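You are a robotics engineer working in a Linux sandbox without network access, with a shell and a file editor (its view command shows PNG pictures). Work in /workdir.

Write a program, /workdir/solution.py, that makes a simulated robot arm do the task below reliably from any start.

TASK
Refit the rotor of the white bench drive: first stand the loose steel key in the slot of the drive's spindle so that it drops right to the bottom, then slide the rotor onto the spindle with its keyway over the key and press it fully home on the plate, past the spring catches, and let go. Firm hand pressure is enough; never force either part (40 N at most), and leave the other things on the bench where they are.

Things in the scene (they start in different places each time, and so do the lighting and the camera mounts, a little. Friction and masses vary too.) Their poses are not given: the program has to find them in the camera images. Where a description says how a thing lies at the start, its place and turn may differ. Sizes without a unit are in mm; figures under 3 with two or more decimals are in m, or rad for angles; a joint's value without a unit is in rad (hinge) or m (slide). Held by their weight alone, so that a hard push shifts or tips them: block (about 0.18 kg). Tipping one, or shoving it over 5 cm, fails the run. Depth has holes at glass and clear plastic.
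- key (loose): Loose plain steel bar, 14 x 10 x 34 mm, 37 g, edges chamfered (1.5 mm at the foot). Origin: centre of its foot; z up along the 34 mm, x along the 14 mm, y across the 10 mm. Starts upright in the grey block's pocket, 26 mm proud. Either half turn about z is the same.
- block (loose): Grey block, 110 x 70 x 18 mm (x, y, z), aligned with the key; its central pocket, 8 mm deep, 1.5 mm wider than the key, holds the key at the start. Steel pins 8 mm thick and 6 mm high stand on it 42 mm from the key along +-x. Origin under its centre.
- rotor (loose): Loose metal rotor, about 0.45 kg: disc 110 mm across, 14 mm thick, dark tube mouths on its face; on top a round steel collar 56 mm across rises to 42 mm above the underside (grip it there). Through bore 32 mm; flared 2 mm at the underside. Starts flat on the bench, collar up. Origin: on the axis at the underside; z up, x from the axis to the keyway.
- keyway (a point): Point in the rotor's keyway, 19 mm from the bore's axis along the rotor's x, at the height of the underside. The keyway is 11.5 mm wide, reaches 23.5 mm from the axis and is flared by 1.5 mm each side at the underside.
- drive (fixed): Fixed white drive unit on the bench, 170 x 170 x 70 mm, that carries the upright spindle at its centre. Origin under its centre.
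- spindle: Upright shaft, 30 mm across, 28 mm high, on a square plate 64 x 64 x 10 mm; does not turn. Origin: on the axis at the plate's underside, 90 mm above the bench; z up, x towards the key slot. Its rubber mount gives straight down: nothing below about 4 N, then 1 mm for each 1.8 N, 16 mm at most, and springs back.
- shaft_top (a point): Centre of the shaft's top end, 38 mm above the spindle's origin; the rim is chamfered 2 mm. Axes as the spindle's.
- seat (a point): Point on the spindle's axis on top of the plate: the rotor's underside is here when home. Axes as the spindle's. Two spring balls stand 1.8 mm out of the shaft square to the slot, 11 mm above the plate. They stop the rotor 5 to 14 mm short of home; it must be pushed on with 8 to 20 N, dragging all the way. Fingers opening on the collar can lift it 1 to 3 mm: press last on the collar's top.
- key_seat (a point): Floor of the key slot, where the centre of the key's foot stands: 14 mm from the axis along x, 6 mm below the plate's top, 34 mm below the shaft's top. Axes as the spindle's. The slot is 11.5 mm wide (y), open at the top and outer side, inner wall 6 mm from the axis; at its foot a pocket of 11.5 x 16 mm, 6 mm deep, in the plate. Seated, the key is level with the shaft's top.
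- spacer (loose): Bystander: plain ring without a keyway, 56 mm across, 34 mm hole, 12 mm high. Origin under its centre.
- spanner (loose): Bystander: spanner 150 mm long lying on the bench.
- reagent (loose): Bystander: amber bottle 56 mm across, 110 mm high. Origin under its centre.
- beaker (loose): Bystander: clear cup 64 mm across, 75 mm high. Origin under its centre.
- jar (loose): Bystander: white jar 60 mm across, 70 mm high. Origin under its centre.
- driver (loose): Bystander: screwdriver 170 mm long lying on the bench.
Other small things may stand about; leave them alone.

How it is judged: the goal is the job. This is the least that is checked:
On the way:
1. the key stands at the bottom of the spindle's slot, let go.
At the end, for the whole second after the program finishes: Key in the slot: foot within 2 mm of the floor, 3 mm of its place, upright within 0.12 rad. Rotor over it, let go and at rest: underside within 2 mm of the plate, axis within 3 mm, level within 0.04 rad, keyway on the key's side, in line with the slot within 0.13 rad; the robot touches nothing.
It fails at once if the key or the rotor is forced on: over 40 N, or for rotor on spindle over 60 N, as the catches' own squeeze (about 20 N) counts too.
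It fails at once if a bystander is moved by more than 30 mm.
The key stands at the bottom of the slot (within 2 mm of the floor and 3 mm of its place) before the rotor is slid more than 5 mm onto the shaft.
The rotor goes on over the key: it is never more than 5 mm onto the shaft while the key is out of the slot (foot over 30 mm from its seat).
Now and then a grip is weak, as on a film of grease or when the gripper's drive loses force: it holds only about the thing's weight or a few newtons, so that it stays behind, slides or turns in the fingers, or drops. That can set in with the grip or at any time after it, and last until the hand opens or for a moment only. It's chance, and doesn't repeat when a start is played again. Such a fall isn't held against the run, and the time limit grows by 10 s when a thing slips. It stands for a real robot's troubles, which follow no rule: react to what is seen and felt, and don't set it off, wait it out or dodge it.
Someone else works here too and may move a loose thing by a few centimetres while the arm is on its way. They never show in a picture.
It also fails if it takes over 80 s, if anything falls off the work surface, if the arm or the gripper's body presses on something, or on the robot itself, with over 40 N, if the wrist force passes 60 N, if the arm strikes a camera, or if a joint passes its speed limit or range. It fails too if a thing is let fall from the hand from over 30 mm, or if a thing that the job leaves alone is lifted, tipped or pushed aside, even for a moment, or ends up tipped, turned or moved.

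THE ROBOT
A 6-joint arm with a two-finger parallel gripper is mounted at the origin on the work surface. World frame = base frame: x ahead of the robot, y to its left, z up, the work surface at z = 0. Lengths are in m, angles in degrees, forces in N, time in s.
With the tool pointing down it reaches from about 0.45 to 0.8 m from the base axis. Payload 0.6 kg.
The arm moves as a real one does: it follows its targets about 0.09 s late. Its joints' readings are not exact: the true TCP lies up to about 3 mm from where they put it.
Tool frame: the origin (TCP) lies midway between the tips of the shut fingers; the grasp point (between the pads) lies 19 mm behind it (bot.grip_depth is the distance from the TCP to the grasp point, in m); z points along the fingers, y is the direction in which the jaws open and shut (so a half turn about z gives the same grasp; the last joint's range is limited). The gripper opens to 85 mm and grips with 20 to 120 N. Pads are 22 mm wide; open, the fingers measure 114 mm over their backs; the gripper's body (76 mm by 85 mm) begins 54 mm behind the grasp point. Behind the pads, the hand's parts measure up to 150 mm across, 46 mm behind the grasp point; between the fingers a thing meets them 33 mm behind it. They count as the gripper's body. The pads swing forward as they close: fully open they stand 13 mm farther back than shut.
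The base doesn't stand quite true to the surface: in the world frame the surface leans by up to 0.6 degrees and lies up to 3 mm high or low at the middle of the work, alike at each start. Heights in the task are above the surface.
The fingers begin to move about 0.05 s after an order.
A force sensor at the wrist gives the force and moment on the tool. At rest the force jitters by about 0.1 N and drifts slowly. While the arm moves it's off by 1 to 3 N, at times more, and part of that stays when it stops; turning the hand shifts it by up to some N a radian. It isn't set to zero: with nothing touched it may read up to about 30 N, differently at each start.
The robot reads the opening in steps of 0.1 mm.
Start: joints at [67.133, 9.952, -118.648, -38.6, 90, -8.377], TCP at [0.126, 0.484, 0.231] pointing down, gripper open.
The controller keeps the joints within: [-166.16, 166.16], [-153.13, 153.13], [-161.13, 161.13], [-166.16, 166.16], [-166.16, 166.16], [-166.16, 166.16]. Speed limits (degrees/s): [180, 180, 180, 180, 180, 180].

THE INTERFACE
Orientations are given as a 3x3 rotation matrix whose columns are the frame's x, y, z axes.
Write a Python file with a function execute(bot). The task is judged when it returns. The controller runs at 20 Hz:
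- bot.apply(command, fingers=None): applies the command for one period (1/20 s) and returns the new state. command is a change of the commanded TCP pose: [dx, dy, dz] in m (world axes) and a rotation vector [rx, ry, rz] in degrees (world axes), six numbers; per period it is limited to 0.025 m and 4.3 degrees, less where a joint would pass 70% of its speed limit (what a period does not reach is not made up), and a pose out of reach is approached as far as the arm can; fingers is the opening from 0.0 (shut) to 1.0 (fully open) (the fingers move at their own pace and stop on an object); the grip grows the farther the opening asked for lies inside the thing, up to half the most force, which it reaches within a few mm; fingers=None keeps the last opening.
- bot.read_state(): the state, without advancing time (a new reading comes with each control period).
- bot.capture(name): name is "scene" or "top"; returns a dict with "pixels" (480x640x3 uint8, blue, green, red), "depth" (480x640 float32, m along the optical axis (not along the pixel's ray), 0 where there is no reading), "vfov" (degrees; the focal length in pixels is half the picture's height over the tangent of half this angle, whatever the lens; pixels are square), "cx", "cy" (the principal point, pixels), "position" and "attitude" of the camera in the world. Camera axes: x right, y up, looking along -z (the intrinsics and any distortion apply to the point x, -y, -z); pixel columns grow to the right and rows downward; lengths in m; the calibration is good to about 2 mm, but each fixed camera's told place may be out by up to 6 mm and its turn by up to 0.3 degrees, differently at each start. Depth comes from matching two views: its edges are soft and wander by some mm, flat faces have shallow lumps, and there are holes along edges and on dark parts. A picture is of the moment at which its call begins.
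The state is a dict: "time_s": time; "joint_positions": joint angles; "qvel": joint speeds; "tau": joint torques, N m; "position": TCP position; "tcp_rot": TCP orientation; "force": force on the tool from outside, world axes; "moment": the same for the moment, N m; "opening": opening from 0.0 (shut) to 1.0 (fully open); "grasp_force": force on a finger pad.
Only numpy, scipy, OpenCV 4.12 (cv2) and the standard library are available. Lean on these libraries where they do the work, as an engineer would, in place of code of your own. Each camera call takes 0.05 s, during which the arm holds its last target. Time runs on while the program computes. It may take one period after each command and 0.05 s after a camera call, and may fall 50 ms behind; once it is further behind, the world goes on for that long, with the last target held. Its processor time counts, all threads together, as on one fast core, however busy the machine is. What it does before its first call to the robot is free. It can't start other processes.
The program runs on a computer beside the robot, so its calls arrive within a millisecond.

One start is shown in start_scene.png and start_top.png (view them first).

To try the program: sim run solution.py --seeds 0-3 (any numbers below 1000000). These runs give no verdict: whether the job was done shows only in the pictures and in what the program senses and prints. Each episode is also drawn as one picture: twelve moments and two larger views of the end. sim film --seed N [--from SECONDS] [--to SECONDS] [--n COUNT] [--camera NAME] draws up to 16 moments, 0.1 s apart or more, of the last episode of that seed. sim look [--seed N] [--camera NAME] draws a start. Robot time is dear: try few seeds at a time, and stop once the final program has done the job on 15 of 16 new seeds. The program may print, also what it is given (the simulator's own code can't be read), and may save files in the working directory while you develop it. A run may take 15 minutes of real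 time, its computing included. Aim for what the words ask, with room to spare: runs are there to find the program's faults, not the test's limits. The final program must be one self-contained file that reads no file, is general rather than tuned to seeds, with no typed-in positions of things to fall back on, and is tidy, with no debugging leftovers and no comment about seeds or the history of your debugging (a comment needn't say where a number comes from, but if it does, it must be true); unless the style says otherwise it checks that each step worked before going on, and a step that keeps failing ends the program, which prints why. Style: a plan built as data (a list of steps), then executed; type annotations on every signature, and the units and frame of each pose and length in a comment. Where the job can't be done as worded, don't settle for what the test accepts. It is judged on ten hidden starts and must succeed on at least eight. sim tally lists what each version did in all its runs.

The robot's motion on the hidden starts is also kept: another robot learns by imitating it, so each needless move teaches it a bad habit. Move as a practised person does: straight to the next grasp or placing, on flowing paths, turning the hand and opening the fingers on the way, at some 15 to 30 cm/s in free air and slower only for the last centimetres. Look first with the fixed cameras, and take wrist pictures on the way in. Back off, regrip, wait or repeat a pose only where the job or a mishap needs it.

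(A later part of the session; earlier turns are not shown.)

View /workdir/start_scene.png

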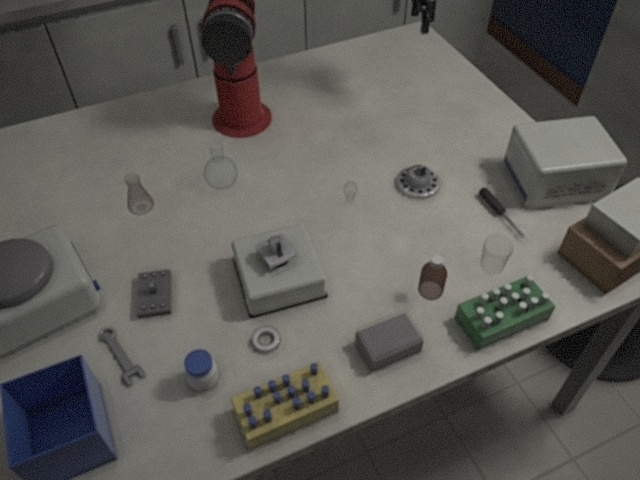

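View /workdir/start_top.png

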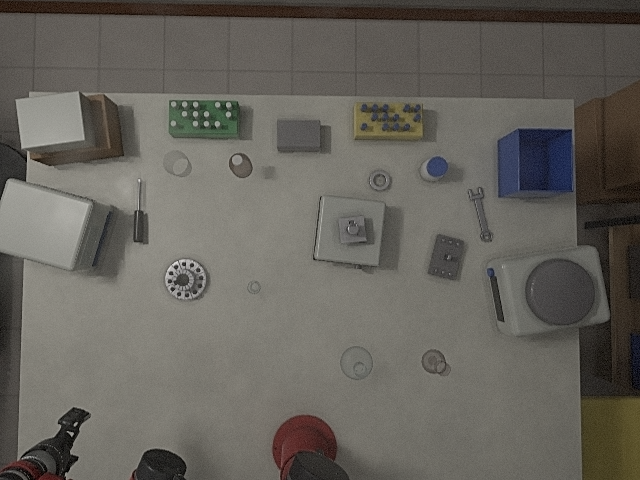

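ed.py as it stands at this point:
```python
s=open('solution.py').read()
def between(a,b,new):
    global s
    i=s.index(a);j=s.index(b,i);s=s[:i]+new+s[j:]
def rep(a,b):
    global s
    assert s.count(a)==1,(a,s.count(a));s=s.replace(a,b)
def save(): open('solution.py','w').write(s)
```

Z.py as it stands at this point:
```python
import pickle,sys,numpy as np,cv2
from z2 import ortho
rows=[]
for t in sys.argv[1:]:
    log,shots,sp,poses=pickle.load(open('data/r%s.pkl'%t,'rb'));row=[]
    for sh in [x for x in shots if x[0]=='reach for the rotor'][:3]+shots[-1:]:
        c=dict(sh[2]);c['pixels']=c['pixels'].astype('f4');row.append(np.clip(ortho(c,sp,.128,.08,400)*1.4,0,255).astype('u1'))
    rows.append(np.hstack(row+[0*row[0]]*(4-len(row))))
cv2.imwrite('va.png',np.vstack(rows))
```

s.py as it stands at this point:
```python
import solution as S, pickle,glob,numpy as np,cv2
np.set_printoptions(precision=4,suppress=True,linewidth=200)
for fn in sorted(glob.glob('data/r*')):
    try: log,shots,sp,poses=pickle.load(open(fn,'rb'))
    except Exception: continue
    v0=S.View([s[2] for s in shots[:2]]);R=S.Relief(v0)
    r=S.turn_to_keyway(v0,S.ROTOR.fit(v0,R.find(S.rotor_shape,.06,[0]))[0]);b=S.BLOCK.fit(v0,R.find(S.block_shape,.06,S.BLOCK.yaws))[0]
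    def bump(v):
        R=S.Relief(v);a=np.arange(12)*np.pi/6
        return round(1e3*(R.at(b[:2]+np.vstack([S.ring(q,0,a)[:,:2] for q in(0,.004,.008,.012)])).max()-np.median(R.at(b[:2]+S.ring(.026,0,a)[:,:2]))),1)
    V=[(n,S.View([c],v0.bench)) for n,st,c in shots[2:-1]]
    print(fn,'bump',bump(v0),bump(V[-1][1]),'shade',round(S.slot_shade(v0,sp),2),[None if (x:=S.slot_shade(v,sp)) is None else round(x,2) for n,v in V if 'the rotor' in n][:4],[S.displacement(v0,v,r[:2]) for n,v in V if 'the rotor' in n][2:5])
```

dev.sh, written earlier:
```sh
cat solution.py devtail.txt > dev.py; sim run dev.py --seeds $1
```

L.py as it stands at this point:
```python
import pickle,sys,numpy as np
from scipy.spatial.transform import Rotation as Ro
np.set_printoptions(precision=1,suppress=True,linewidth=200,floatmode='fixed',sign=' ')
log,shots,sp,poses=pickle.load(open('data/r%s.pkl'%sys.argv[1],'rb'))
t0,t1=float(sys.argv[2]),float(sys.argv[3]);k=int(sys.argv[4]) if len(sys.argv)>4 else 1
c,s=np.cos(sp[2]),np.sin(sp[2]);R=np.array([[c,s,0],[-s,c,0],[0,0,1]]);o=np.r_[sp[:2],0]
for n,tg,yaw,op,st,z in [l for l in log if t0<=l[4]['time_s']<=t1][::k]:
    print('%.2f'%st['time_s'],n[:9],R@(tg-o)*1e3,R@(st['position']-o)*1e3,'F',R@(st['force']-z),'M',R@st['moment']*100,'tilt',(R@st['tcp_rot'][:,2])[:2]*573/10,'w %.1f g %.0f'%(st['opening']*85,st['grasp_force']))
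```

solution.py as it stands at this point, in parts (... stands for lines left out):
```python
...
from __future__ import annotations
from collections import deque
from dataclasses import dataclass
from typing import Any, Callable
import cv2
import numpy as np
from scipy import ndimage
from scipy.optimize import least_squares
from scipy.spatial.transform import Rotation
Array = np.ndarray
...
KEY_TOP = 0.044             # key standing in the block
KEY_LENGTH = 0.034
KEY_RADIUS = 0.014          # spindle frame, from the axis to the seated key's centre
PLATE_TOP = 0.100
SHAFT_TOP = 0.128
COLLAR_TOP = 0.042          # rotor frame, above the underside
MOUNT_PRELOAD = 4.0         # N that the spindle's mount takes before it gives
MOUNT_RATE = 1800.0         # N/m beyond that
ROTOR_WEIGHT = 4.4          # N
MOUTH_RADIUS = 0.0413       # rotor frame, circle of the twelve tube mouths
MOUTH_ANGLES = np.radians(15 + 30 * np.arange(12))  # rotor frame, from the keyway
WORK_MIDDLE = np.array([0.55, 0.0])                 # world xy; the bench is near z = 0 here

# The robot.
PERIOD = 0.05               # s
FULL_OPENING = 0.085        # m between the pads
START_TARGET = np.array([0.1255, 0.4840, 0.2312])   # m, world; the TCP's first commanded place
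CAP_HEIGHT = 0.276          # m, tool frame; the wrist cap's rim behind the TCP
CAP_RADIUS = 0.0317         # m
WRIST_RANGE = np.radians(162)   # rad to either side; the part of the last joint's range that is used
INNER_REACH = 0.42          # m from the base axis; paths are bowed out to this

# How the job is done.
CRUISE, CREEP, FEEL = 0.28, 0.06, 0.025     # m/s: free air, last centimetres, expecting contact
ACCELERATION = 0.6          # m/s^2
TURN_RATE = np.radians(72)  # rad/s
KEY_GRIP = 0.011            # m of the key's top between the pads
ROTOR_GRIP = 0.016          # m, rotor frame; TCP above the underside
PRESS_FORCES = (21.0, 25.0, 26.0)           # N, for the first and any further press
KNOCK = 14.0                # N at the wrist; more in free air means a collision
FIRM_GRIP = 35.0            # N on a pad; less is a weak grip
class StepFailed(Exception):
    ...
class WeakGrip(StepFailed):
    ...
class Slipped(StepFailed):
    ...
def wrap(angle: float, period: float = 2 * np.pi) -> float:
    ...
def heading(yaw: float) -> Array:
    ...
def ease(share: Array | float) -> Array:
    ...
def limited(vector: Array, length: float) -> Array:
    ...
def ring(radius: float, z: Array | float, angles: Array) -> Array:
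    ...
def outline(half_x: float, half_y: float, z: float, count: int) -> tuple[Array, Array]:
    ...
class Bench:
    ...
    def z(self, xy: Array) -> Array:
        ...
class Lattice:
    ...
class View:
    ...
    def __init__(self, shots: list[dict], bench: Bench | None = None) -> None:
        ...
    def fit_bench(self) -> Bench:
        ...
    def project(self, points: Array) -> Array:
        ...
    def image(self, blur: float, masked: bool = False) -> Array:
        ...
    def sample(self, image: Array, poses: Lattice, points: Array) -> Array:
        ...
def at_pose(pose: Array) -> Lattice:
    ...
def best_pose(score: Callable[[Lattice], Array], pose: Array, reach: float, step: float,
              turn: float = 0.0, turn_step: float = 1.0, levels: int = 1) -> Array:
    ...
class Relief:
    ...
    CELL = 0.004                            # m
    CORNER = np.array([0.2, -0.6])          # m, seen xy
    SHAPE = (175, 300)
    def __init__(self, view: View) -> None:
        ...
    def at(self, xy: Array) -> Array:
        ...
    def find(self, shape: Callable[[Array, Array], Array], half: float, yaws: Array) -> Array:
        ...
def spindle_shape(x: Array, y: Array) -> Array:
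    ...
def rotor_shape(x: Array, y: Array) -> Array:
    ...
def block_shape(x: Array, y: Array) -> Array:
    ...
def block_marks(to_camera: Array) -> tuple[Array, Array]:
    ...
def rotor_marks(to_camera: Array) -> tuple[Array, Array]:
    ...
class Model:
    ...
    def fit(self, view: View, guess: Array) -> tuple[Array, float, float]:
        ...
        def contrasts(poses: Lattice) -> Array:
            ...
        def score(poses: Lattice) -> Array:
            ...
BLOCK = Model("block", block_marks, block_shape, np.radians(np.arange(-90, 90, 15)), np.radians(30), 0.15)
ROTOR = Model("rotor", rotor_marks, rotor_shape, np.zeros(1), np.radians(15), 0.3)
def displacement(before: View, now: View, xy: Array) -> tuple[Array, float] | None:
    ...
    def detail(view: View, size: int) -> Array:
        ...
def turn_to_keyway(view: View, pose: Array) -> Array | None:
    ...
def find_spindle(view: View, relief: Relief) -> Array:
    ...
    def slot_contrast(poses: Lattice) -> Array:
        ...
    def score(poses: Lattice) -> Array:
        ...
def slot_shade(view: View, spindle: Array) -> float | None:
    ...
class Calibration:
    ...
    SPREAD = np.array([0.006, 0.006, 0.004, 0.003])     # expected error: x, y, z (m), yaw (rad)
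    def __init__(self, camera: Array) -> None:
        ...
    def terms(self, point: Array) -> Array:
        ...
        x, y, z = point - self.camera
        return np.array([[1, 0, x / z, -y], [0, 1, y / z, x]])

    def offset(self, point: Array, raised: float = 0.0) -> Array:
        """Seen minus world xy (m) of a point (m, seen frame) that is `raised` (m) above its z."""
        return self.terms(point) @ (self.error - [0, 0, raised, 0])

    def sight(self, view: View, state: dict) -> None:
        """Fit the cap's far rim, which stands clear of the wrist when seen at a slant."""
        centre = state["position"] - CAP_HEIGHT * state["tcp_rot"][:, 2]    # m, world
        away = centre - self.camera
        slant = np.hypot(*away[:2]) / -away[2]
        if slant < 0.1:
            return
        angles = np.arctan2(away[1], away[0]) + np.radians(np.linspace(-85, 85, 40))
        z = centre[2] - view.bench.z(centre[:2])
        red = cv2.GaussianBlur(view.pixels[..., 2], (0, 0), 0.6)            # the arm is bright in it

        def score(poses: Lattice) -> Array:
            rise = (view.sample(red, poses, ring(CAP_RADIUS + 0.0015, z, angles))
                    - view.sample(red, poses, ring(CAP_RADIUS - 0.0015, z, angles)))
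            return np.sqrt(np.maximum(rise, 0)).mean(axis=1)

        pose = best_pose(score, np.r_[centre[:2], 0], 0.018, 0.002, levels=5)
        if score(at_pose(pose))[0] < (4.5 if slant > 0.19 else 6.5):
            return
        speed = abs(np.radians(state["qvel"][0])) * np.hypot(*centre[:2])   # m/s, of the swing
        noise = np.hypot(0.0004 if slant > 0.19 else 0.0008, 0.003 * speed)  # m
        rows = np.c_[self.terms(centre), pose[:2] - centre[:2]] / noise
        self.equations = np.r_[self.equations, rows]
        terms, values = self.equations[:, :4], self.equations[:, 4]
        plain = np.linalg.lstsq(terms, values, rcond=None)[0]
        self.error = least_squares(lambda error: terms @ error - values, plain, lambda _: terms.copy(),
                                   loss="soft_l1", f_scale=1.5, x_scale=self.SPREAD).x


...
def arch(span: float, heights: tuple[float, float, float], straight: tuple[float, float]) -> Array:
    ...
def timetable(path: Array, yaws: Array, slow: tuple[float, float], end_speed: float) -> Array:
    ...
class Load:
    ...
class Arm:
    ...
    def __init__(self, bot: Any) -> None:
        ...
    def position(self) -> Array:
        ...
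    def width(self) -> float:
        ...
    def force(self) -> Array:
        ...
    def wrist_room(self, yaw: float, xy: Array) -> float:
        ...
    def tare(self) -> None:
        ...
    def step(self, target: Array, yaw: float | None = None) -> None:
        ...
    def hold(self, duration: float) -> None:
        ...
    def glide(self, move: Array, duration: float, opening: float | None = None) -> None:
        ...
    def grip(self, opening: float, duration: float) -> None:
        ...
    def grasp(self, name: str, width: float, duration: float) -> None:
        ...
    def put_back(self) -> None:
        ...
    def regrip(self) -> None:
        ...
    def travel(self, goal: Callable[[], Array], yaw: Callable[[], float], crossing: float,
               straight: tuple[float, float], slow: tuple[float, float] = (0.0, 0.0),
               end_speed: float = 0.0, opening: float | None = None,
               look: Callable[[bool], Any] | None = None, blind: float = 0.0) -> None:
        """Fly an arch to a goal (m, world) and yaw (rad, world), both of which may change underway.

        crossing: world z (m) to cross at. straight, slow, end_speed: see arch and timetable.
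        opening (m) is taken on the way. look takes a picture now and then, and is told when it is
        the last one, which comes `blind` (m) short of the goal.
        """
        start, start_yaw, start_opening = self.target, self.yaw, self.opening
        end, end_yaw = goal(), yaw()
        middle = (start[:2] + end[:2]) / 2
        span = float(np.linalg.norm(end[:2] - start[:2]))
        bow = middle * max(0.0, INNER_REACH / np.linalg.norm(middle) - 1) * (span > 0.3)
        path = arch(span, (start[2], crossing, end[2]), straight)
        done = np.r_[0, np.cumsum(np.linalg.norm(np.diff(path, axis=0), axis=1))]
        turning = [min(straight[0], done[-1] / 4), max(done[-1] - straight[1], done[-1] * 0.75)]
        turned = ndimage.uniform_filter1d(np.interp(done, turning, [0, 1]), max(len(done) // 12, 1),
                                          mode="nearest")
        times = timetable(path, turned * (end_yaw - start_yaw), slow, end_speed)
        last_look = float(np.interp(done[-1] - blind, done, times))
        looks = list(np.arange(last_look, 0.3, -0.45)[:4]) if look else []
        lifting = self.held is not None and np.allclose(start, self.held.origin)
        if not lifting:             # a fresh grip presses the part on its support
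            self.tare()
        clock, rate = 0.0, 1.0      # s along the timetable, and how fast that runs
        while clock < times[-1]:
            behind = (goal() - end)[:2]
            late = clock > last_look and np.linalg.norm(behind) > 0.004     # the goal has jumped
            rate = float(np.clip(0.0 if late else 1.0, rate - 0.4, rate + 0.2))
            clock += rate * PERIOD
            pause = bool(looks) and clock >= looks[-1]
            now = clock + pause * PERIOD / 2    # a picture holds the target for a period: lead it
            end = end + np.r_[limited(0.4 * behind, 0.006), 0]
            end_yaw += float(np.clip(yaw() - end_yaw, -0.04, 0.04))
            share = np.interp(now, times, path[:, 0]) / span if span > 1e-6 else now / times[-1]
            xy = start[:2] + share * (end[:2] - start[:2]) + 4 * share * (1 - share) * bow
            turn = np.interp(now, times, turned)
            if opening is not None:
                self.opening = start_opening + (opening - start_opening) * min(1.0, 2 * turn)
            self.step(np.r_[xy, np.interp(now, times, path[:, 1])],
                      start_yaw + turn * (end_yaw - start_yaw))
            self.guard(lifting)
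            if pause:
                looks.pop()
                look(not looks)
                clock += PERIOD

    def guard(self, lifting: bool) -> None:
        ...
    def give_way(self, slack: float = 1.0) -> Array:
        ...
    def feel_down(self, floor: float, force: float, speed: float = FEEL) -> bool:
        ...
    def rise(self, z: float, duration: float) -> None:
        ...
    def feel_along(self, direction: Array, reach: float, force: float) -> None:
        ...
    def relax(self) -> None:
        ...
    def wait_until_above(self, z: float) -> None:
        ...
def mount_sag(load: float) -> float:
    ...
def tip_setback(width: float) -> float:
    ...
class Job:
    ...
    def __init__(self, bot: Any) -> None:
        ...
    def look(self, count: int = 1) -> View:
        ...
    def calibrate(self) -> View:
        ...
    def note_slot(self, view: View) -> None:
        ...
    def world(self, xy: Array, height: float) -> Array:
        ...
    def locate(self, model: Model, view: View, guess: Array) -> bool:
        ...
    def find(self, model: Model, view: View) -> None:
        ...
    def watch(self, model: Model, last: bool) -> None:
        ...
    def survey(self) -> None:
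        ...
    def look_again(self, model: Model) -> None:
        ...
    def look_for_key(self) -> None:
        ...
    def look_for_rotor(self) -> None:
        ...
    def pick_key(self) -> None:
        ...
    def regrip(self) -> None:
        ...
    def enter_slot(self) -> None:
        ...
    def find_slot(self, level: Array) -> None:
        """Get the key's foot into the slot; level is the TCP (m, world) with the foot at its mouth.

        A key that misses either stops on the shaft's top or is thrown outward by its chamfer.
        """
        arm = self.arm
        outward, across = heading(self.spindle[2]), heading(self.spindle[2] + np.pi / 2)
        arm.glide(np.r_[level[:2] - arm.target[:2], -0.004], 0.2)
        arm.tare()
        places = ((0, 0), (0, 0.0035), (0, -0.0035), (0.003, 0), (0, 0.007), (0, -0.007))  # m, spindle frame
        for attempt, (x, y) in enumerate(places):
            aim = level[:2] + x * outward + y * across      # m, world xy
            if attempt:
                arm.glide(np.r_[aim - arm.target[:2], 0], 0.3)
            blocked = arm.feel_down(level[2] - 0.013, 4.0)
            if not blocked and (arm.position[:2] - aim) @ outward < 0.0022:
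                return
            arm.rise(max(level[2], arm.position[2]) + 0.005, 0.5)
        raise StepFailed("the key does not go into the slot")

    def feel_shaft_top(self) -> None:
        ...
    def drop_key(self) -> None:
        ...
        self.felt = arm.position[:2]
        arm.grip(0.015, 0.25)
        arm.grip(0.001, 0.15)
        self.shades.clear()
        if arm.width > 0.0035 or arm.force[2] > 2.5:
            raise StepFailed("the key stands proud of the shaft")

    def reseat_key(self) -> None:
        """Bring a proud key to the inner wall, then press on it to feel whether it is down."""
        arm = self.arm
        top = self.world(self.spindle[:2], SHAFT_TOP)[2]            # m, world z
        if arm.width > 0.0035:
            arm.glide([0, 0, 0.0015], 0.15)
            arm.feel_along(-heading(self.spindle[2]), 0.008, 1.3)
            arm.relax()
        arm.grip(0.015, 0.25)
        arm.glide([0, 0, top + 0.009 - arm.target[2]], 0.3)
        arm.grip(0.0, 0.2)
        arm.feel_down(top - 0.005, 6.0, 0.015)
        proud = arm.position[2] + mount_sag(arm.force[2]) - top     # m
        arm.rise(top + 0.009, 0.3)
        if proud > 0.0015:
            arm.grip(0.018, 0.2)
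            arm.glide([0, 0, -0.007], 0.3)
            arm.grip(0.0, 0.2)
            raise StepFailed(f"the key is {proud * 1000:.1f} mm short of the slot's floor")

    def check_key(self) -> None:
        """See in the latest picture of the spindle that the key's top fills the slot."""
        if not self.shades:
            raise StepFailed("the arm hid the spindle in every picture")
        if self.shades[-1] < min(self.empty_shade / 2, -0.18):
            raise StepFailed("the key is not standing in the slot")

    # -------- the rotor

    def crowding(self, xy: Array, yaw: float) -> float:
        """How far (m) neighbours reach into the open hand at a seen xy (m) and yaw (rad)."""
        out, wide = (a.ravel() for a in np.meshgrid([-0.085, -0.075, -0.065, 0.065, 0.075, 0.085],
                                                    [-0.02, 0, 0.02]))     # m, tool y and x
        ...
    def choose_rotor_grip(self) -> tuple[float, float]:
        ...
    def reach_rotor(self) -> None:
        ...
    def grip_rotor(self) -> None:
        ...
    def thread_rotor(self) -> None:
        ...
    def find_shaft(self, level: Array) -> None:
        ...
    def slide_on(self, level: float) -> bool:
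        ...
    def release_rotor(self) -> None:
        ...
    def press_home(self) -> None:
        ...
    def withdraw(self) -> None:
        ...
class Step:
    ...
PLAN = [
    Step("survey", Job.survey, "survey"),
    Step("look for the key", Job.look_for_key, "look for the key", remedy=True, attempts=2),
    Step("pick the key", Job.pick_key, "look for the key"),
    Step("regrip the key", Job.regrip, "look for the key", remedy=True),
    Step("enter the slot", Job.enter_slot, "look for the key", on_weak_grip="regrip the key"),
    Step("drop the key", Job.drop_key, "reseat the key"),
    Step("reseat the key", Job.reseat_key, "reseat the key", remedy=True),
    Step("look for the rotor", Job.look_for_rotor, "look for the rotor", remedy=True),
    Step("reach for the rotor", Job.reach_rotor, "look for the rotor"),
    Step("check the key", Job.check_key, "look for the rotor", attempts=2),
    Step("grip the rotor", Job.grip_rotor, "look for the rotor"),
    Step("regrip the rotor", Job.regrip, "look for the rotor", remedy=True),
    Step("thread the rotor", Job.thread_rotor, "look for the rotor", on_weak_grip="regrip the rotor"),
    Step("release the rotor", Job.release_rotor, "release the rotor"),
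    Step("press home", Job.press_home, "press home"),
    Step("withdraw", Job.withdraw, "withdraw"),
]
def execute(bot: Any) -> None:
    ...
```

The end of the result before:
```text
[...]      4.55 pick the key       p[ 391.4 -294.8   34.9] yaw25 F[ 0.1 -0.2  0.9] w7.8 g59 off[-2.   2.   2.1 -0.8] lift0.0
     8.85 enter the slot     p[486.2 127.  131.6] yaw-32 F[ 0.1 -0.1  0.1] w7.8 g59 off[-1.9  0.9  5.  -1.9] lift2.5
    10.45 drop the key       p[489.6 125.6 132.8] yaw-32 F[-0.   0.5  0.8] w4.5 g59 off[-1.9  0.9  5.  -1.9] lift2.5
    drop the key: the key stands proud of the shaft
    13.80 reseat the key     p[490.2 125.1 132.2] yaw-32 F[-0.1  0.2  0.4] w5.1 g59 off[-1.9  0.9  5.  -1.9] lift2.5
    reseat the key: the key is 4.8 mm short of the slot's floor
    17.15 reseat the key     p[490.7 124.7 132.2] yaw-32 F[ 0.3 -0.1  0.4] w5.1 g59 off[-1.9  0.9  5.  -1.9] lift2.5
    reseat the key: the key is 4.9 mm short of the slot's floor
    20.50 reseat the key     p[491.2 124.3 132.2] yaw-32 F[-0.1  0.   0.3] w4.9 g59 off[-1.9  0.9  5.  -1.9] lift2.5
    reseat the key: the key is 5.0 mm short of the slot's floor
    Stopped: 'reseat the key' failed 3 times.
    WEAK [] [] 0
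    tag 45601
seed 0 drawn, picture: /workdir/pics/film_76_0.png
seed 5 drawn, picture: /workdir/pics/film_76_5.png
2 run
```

```bash
cd /workdir; cat > p.py <<'E'
from ed import *
between('    def reseat_key','    def check_key','''    def reseat_key(self) -> None:
        """Push a proud key's foot off the pocket's rim, then press on it to feel that it is down."""
        arm = self.arm
        outward = heading(self.spindle[2])
        top = self.world(self.spindle[:2], SHAFT_TOP)[2]            # m, world z
        over, beside = self.felt, self.felt + 0.028 * outward       # m, world xy

        def move_to(xy: Array, z: float, duration: float, opening: float | None = None) -> None:
            """Glide to a world xy and z (m) in a time (s), taking an opening (m)."""
            arm.glide(np.r_[xy, z] - arm.target, duration, opening)

        if arm.width > 0.0035:
            arm.grip(0.015, 0.2)
        move_to(arm.target[:2], top + 0.009, 0.3)
        move_to(beside, top + 0.009, 0.45, 0.0)
        move_to(beside, top - 0.018, 0.5)
        arm.hold(0.15)
        arm.feel_along(-outward, 0.018, 3.0)
        move_to(arm.target[:2] + 0.004 * outward, arm.target[2], 0.25)
        move_to(arm.target[:2], top + 0.009, 0.45)
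        move_to(over, top + 0.009, 0.45)
        arm.feel_down(top - 0.005, 6.0, 0.015)
        proud = arm.position[2] + mount_sag(arm.force[2]) - top     # m
        arm.rise(top + 0.009, 0.3)
        if proud > 0.0015:
            raise StepFailed(f"the key is {proud * 1000:.1f} mm short of the slot's floor")

''')
save()
E
python3 p.py; cat solution.py injtail.txt > inj.py; sim run inj.py --seeds 5 | cut -c1-130; python3 L.py 45601 11.8 16 4 | cut -c1-90;  python3 Z.py 45601 11879
cat > s.py <<'E'
import pickle,numpy as np,cv2
im=np.full((900,1600,3),255,'u1')
for k,t in enumerate(('06365','05539','11879')):
    log=pickle.load(open('data/r%s.pkl'%t,'rb'))[0];T=np.array([l[4]['time_s'] for l in log]);P=np.array([l[4]['position'] for l in log])
    v=np.linalg.norm(np.diff(P,axis=0),axis=1)/np.diff(T);y0=290+300*k
    for y,c in((v*700,(0,0,255)),(P[1:,2]*1000,(255,0,0)),(np.array([l[4]['opening'] for l in log])[1:]*85,(0,150,0))):
        cv2.polylines(im,[np.c_[T[1:]*62,y0-y].astype('i4')],False,c,1,cv2.LINE_AA)
    for s in(0,.15,.3):cv2.line(im,(0,int(y0-700*s)),(1600,int(y0-700*s)),(200,200,200))
cv2.imwrite('vb.png',im)
E
python3 s.py
```

View /workdir/vb.png

```text
seed 5: ran (27.1 s)
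  peaks (forces smoothed over 0.04 s; joint_speed as a share of its limit): {'wrist_N': 21.83, 'joint_speed': 0.59}
  printed:
     0.00 survey             p[124.9 482.5 227.3] yaw75 F[0. 0. 0.] w85.0 g0 off[0. 0. 0. 0.] lift0.0
     4.55 pick the key       p[ 391.4 -294.8   34.9] yaw25 F[ 0.1 -0.2  0.9] w7.8 g59 off[-2.   2.   2.1 -0.8] lift0.0
     8.85 enter the slot     p[486.2 127.  131.6] yaw-32 F[ 0.1 -0.1  0.1] w7.8 g59 off[-1.9  0.9  5.  -1.9] lift2.5
    10.45 drop the key       p[489.6 125.6 132.8] yaw-32 F[-0.   0.5  0.8] w4.5 g59 off[-1.9  0.9  5.  -1.9] lift2.5
    drop the key: the key stands proud of the shaft
    16.20 reseat the key     p[487.6 125.6 134.3] yaw-32 F[-0.6  0.4 -0.7] w0.0 g0 off[-1.9  0.9  5.  -1.9] lift2.5
    18.35 reach for the rotor p[487.1 319.4  18.4] yaw-105 F[ 0.2  0.5 -3.7] w78.0 g0 off[-1.5  0.6  5.4 -3.6] lift2.5
    18.35 check the key      p[487.1 319.4  18.4] yaw-105 F[ 0.2  0.5 -3.7] w78.0 g0 off[-1.5  0.6  5.4 -3.6] lift2.5
    18.85 grip the rotor     p[488.4 319.9  18.2] yaw-105 F[-0.1 -0.5  3.9] w53.8 g65 off[-1.5  0.6  5.4 -3.6] lift2.5
          slide True shift 0.6 -0.6 depth 18.9 shade -1.05 [ 0.09 -0.01]
    22.15 thread the rotor   p[474.8 134.  127. ] yaw-32 F[-3.4 -1.2  7.4] w53.8 g65 off[-1.5  0.6  5.4 -3.6] lift2.5
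    23.20 release the rotor  p[474.5 134.1 162. ] yaw-32 F[-0.1 -0.   0.1] w44.3 g0 off[-1.5  0.6  5.4 -3.6] lift2.5
          short -0.6 at 25.9 N
    24.70 press home         p[475.5 133.8 129.6] yaw-32 F[-2.8  0.2 21.5] w38.1 g11 off[-1.5  0.6  5.4 -3.6] lift2.5
    25.70 withdraw           p[474.6 133.7 182.1] yaw-32 F[0.3 0.1 0.4] w37.9 g0 off[-1.5  0.6  5.4 -3.6] lift2.5
    The key is seated and the rotor is home.
    WEAK [] [] 0
    tag 45601
seed 5 drawn, picture: /workdir/pics/film_77_5.png
1 run
11.80 reseat th [  47.5    0.7  121.5] [  48.1    0.9  128.4] F [-0.4 -0.5  0.5] M [-52.7 
12.00 reseat th [  47.5    0.7  112.0] [  47.3    0.1  113.2] F [ 0.3 -0.0 -0.3] M [-53.2 
12.20 reseat th [  47.0    0.7  112.0] [  47.8    0.7  112.0] F [ 0.3  0.3  0.6] M [-53.1 
12.40 reseat th [  45.0    0.7  112.0] [  45.9    0.7  111.8] F [ 0.2  0.0  0.5] M [-53.5 
12.60 reseat th [  43.0    0.7  112.0] [  43.9    0.7  112.0] F [ 0.0  0.2  0.1] M [-53.5 
12.80 reseat th [  41.0    0.7  112.0] [  41.9    0.7  112.1] F [ 0.3  0.2  0.3] M [-53.3 
13.00 reseat th [  39.0    0.7  112.0] [  39.9    0.7  112.1] F [ 0.0 -0.0  0.1] M [-53.7 
13.20 reseat th [  37.0    0.7  112.0] [  37.9    0.7  112.1] F [ 0.0  0.3 -0.3] M [-53.9 
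13.40 reseat th [  35.0    0.7  112.0] [  35.9    0.7  112.1] F [ 0.1  0.2 -0.0] M [-53.7 
13.60 reseat th [  33.0    0.7  112.0] [  33.8    0.7  112.1] F [-0.2  0.2  0.2] M [-53.0 
13.80 reseat th [  31.0    0.7  112.0] [  32.7    0.5  112.5] F [ 3.2  0.1 -0.8] M [ -52.6
14.00 reseat th [  36.0    0.7  112.0] [  33.2    1.1  112.3] F [-0.3  0.2  0.4] M [-52.6 
14.20 reseat th [  37.4    0.7  115.4] [  36.9    0.9  112.3] F [ 0.1  0.2  0.0] M [-53.7 
14.40 reseat th [  37.4    0.7  132.0] [  37.1    0.7  124.5] F [ 0.7  0.3  0.8] M [-53.7 
14.60 reseat th [  36.8    0.7  139.0] [  37.9    1.3  139.4] F [-0.0  0.1  0.7] M [-53.6 
14.80 reseat th [  27.0    0.7  139.0] [  32.0    0.2  138.7] F [ 0.2 -0.3 -0.2] M [-54.2 
15.00 reseat th [  19.5    0.7  139.0] [  21.1    0.6  138.9] F [-0.1  0.4  0.3] M [-54.7 
15.20 reseat th [  19.5    0.7  136.0] [  20.0    1.1  138.4] F [-0.3  0.1  0.4] M [-53.1 
15.40 reseat th [  19.5    0.7  133.0] [  19.6    0.8  134.5] F [ 0.2  0.0  0.0] M [-53.5 
15.60 reseat th [  19.5    0.7  130.0] [  19.6    0.7  131.3] F [-0.2  0.5 -0.2] M [-53.1 
15.80 reseat th [  19.5    0.7  127.0] [  20.4    1.3  129.5] F [-0.4 -0.8  4.2] M [-72.4 
16.00 reseat th [  19.5    0.7  129.0] [  20.5    1.3  127.4] F [-0.7 -1.3  7.3] M [-79.9
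```

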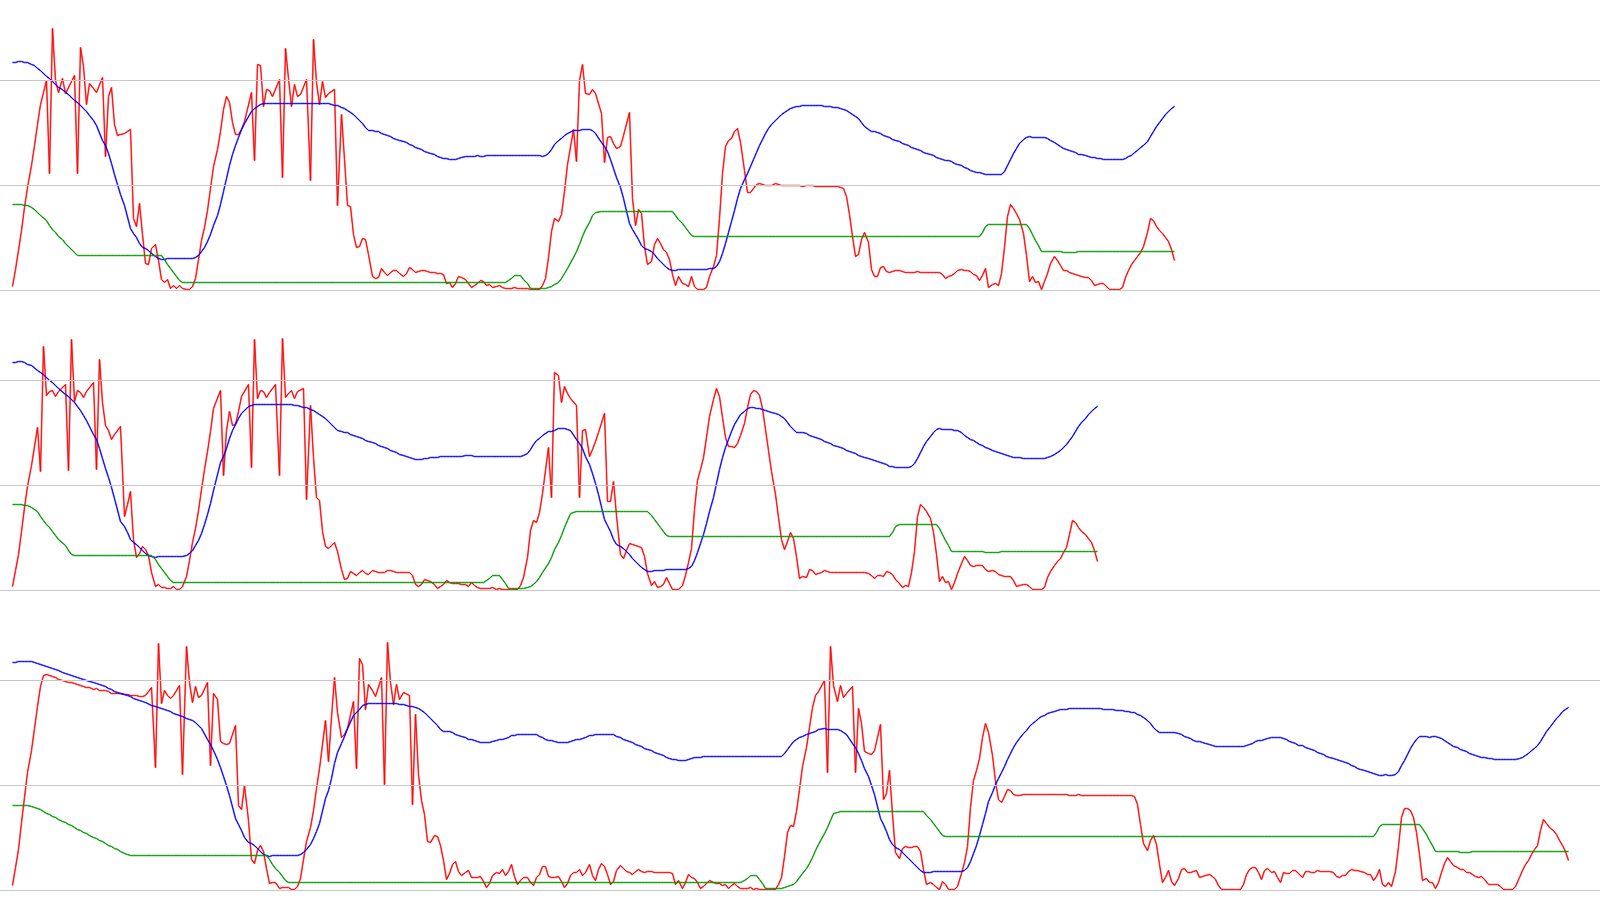

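```bash
cd /workdir; cat > p.py <<'E'
from ed import *
rep("np.arange(last_look, 0.3, -0.45)[:4]","np.arange(last_look, 0.3, -0.55)[:3]")
rep('''        places = ((0, 0), (0, 0.0035), (0, -0.0035), (0.003, 0), (0, 0.007), (0, -0.007))  # m, spindle frame
        for attempt, (x, y) in enumerate(places):
''','''        places = ((0, 0), (0, 0.0035), (0, -0.0035), (0.003, 0), (0, 0.007), (0, -0.007))
        for attempt, (x, y) in enumerate(places):           # m, spindle frame
''')
rep("WRIST_RANGE = np.radians(162)   # rad to either side; the part of the last joint's range that is used","WRIST_RANGE = np.radians(162)   # rad to either side; as much of the last joint's range as is used")
rep('''    def sight(self, view: View, state: dict) -> None:
        """Fit the cap's far rim, which stands clear of the wrist when seen at a slant."""''','''    def sight(self, view: View, state: dict) -> None:
        """Refine the error from the cap's far rim, which stands clear of the wrist at a slant."""''')
save()
E
python3 p.py; awk 'length>108{print FNR": "length}' solution.py; python3 - <<'E'
import ast
t=ast.parse(open('/workdir/solution.py').read());src=open('/workdir/solution.py').read()
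for n in ast.walk(t):
    if isinstance(n,ast.FunctionDef):
        if n.returns is None or any(a.annotation is None and a.arg!='self' for a in n.args.args): print('unannotated',n.name)
        if src.count(n.name)<2: print('unused',n.name)
for n in t.body:
    if isinstance(n,ast.Assign) and isinstance(n.targets[0],ast.Name) and src.count(n.targets[0].id)<2: print('unused',n.targets[0].id)
E
sed -n 1,62p solution.py; sim run solution.py --seeds 200-207
```

```text
unused execute
"""Refit the rotor of the bench drive: key into the spindle's slot, rotor over it, press home.

The top camera finds the parts, and the dark cap on the robot's wrist ties that camera to the
arm's own readings. The last millimetres are done by touch.

Conventions: lengths in m, angles in rad, forces in N and times in s, unless a comment says
otherwise. "World" is the robot's base frame as the arm reads it. "Seen" is the same frame as the
top camera reports it, which may be a centimetre out. A flat pose is (x, y, yaw).
"""
from __future__ import annotations

from collections import deque
from dataclasses import dataclass
from typing import Any, Callable

import cv2
import numpy as np
from scipy import ndimage
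from scipy.optimize import least_squares
from scipy.spatial.transform import Rotation

Array = np.ndarray

# The parts: m, heights above the bench unless a frame is named.
KEY_TOP = 0.044             # key standing in the block
KEY_LENGTH = 0.034
KEY_RADIUS = 0.014          # spindle frame, from the axis to the seated key's centre
PLATE_TOP = 0.100
SHAFT_TOP = 0.128
COLLAR_TOP = 0.042          # rotor frame, above the underside
MOUNT_PRELOAD = 4.0         # N that the spindle's mount takes before it gives
MOUNT_RATE = 1800.0         # N/m beyond that
ROTOR_WEIGHT = 4.4          # N
MOUTH_RADIUS = 0.0413       # rotor frame, circle of the twelve tube mouths
MOUTH_ANGLES = np.radians(15 + 30 * np.arange(12))  # rotor frame, from the keyway
WORK_MIDDLE = np.array([0.55, 0.0])                 # world xy; the bench is near z = 0 here

# The robot.
PERIOD = 0.05               # s
FULL_OPENING = 0.085        # m between the pads
START_TARGET = np.array([0.1255, 0.4840, 0.2312])   # m, world; the TCP's first commanded place
CAP_HEIGHT = 0.276          # m, tool frame; the wrist cap's rim behind the TCP
CAP_RADIUS = 0.0317         # m
WRIST_RANGE = np.radians(162)   # rad to either side; as much of the last joint's range as is used
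INNER_REACH = 0.42          # m from the base axis; paths are bowed out to this

# How the job is done.
CRUISE, CREEP, FEEL = 0.28, 0.06, 0.025     # m/s: free air, last centimetres, expecting contact
ACCELERATION = 0.6          # m/s^2
TURN_RATE = np.radians(72)  # rad/s
KEY_GRIP = 0.011            # m of the key's top between the pads
ROTOR_GRIP = 0.016          # m, rotor frame; TCP above the underside
PRESS_FORCES = (21.0, 25.0, 26.0)           # N, for the first and any further press
KNOCK = 14.0                # N at the wrist; more in free air means a collision
FIRM_GRIP = 35.0            # N on a pad; less is a weak grip


class StepFailed(Exception):
    """A step's check did not hold; the message says why."""


class WeakGrip(StepFailed):
seed 200: ran (21.75 s)
  peaks (forces smoothed over 0.04 s; joint_speed as a share of its limit): {'wrist_N': 21.93, 'joint_speed': 0.49}
  printed:
    The key is seated and the rotor is home.
seed 201: ran (20.6 s)
  peaks (forces smoothed over 0.04 s; joint_speed as a share of its limit): {'wrist_N': 21.04, 'joint_speed': 0.42}
  printed:
    The key is seated and the rotor is home.
seed 202: ran (21.35 s)
  peaks (forces smoothed over 0.04 s; joint_speed as a share of its limit): {'wrist_N': 21.29, 'joint_speed': 0.46}
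  printed:
    The key is seated and the rotor is home.
seed 203: ran (20.4 s)
  peaks (forces smoothed over 0.04 s; joint_speed as a share of its limit): {'wrist_N': 21.53, 'joint_speed': 0.54}; upsets: ['rotor was moved 23 mm at 9.6 s']
  printed:
    The key is seated and the rotor is home.
seed 204: ran (20.7 s)
  peaks (forces smoothed over 0.04 s; joint_speed as a share of its limit): {'wrist_N': 21.89, 'joint_speed': 0.53}
  printed:
    enter the slot: the grip on the key went weak on lifting
    The key is seated and the rotor is home.
seed 205: ran (20.05 s)
  peaks (forces smoothed over 0.04 s; joint_speed as a share of its limit): {'wrist_N': 22.3, 'joint_speed': 0.38}; upsets: ['rotor was moved 21 mm at 8.8 s']
  printed:
    The key is seated and the rotor is home.
seed 206: ran (20.2 s)
  peaks (forces smoothed over 0.04 s; joint_speed as a share of its limit): {'wrist_N': 21.22, 'joint_speed': 0.59}; upsets: ['rotor was moved 22 mm at 9.5 s']
  printed:
    The key is seated and the rotor is home.
seed 207: ran (17.5 s)
  peaks (forces smoothed over 0.04 s; joint_speed as a share of its limit): {'wrist_N': 5.07, 'joint_speed': 0.29}; upsets: ['rotor was moved 16 mm at 9.4 s']
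  printed:
    check the key: the key is not standing in the slot
    check the key: the key is not standing in the slot
    Stopped: 'check the key' failed 2 times.
seed 200 drawn, picture: /workdir/pics/film_85_200.png
seed 201 drawn, picture: /workdir/pics/film_85_201.png
seed 202 drawn, picture: /workdir/pics/film_85_202.png
seed 203 drawn, picture: /workdir/pics/film_85_203.png
seed 204 drawn, picture: /workdir/pics/film_85_204.png
seed 205 drawn, picture: /workdir/pics/film_85_205.png
seed 206 drawn, picture: /workdir/pics/film_85_206.png
seed 207 drawn, picture: /workdir/pics/film_85_207.png
8 run
```

View /workdir/pics/film_85_207.png

```bash
cd /workdir && sim film --seed 207 --from 4 --to 10 --n 16; cat dev.sh devtail.txt; sim tally
```

```bash
cd /workdir && sed -n 1,420p solution.py
```

```bash
cd /workdir && sed -n 420,800p solution.py
```

```bash
cd /workdir && sed -n '800,$p' solution.py
```

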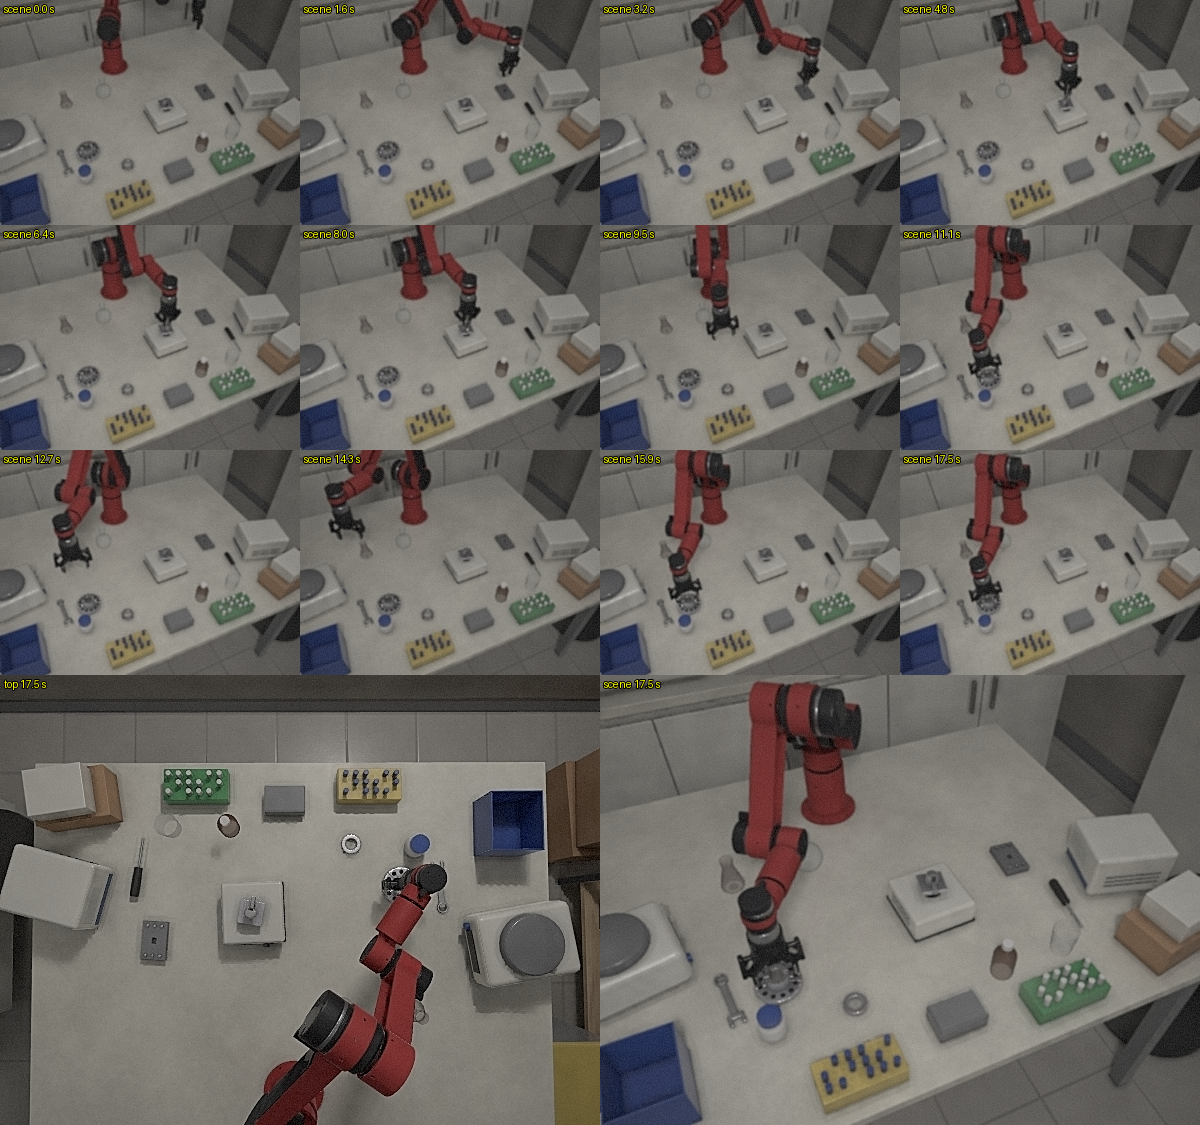

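```text
picture: /workdir/pics/part_0_207.png
cat solution.py devtail.txt > dev.py; sim run dev.py --seeds $1

# ---- dev logging
import pickle as _pk
PROBE=True
_exec=execute
class _Bot:
    def __init__(s,b): s.b=b;s.log=[];s.shots=[];s.job=None;s.name=''
    def read_state(s): return s.b.read_state()
    def apply(s,c,f=None):
        st=s.b.apply(c,f);a=s.job.arm
        s.log.append((s.name,a.target+np.array(c[:3]),a.yaw,a.opening,st,a.zero.copy()));return st
    def capture(s,n):
        st=s.b.read_state();c=s.b.capture(n);s.shots.append((s.name,st,c));return c
def execute(bot):
    np.set_printoptions(precision=4,suppress=True,linewidth=200)
    B=_Bot(bot)
    oi=Job.__init__
    def ini(j,b): oi(j,b);B.job=j
    Job.__init__=ini
    for st in PLAN:
        def w(j,st=st,act=st.action):
            B.name=st.name
            try: return act(j)
            finally:
                a=j.arm
                print('%5.2f %-18s p%s yaw%.0f F%s w%.1f g%.0f off%s lift%.1f'%(a.state['time_s'],st.name,(a.position*1e3).round(1),np.degrees(a.yaw),a.force.round(1),a.width*1e3,a.state['grasp_force'],(j.calibration.error*1e3).round(1),j.lift*1e3))
        st.action=w
    osl=Job.slide_on
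    def sl(j,l):
        a=j.arm;t=a.target;r=osl(j,l);ex,ey=heading(j.spindle[2]),heading(j.spindle[2]+np.pi/2);d=(a.position-t)[:2]*1e3
        print('      slide',r,'shift %.1f %.1f depth %.1f'%(d@ex,d@ey,(l-a.position[2])*1e3),'shade',round(j.empty_shade,2),np.round(j.shades,2));return r
    Job.slide_on=sl
    oms=mount_sag
    def ms(l):
        r=oms(l);j=B.job
        if B.name=='press home': print('      short %.1f at %.1f N'%(1e3*(j.arm.position[2]+r-j.world(j.spindle[:2],.142)[2]+tip_setback(.038)),l))
        return r
    globals()['mount_sag']=ms
    try: _exec(B)
    finally:
        j=B.job;w=[(l[0],round(l[4]['time_s'],2)) for l in B.log if l[3]<l[4]['opening']*.085-.006 and l[4]['grasp_force']<20 and l[0] in('enter the slot','thread the rotor')];print('WEAK',w[:1],w[-1:],len(w))
        tag='%05d'%(int(B.shots[0][2]['position'][0]*1e7)%100000);print('tag',tag)
        B.capture('top');B.capture('scene')
        _pk.dump((B.log,B.shots[:14]+B.shots[14:][-6:],j.spindle,j.poses),open('data/r%s.pkl'%tag,'wb'))
version 1, grab.py: 4 runs, on seeds 0-3; peak wrist force 0 N, highest fall 0 mm, largest shift of a thing to be left alone 0 mm
version 2, grab.py: 12 runs, on seeds 0-11; peak wrist force 0 N, highest fall 0 mm, largest shift of a thing to be left alone 0 mm
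version 3, ex.py: 3 runs, on seeds 0-2; peak wrist force 13 N, highest fall 0 mm, largest shift of a thing to be left alone 8 mm
version 4, dev.py: 3 runs, on seeds 0-2; peak wrist force 36 N, highest fall 10 mm, largest shift of a thing to be left alone 1 mm
version 5, dev.py: 6 runs, on seeds 2-7; peak wrist force 44 N, highest fall 7 mm, largest shift of a thing to be left alone 1 mm
version 6, dev.py: 6 runs, on seeds 4,7-11; peak wrist force 22 N, highest fall 3 mm, largest shift of a thing to be left alone 1 mm
version 7, dev.py: 6 runs, on seeds 7,9-13; peak wrist force 22 N, highest fall 6 mm, largest shift of a thing to be left alone 1 mm
version 8, grab.py: 30 runs, on seeds 100-129; peak wrist force 0 N, highest fall 0 mm, largest shift of a thing to be left alone 0 mm
version 9, inj.py: 4 runs, on seeds 0-1,5-6; peak wrist force 22 N, highest fall 117 mm, largest shift of a thing to be left alone 1 mm
version 10, inj.py: 2 runs, on seeds 0,5; peak wrist force 22 N, highest fall 9 mm, largest shift of a thing to be left alone 1 mm
version 11, inj.py: 1 runs, on seeds 5; peak wrist force 22 N, highest fall 3 mm, largest shift of a thing to be left alone 1 mm
version 12, solution.py as it stands: 8 runs, on seeds 200-207; peak wrist force 22 N, highest fall 8 mm, largest shift of a thing to be left alone 1 mm
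```

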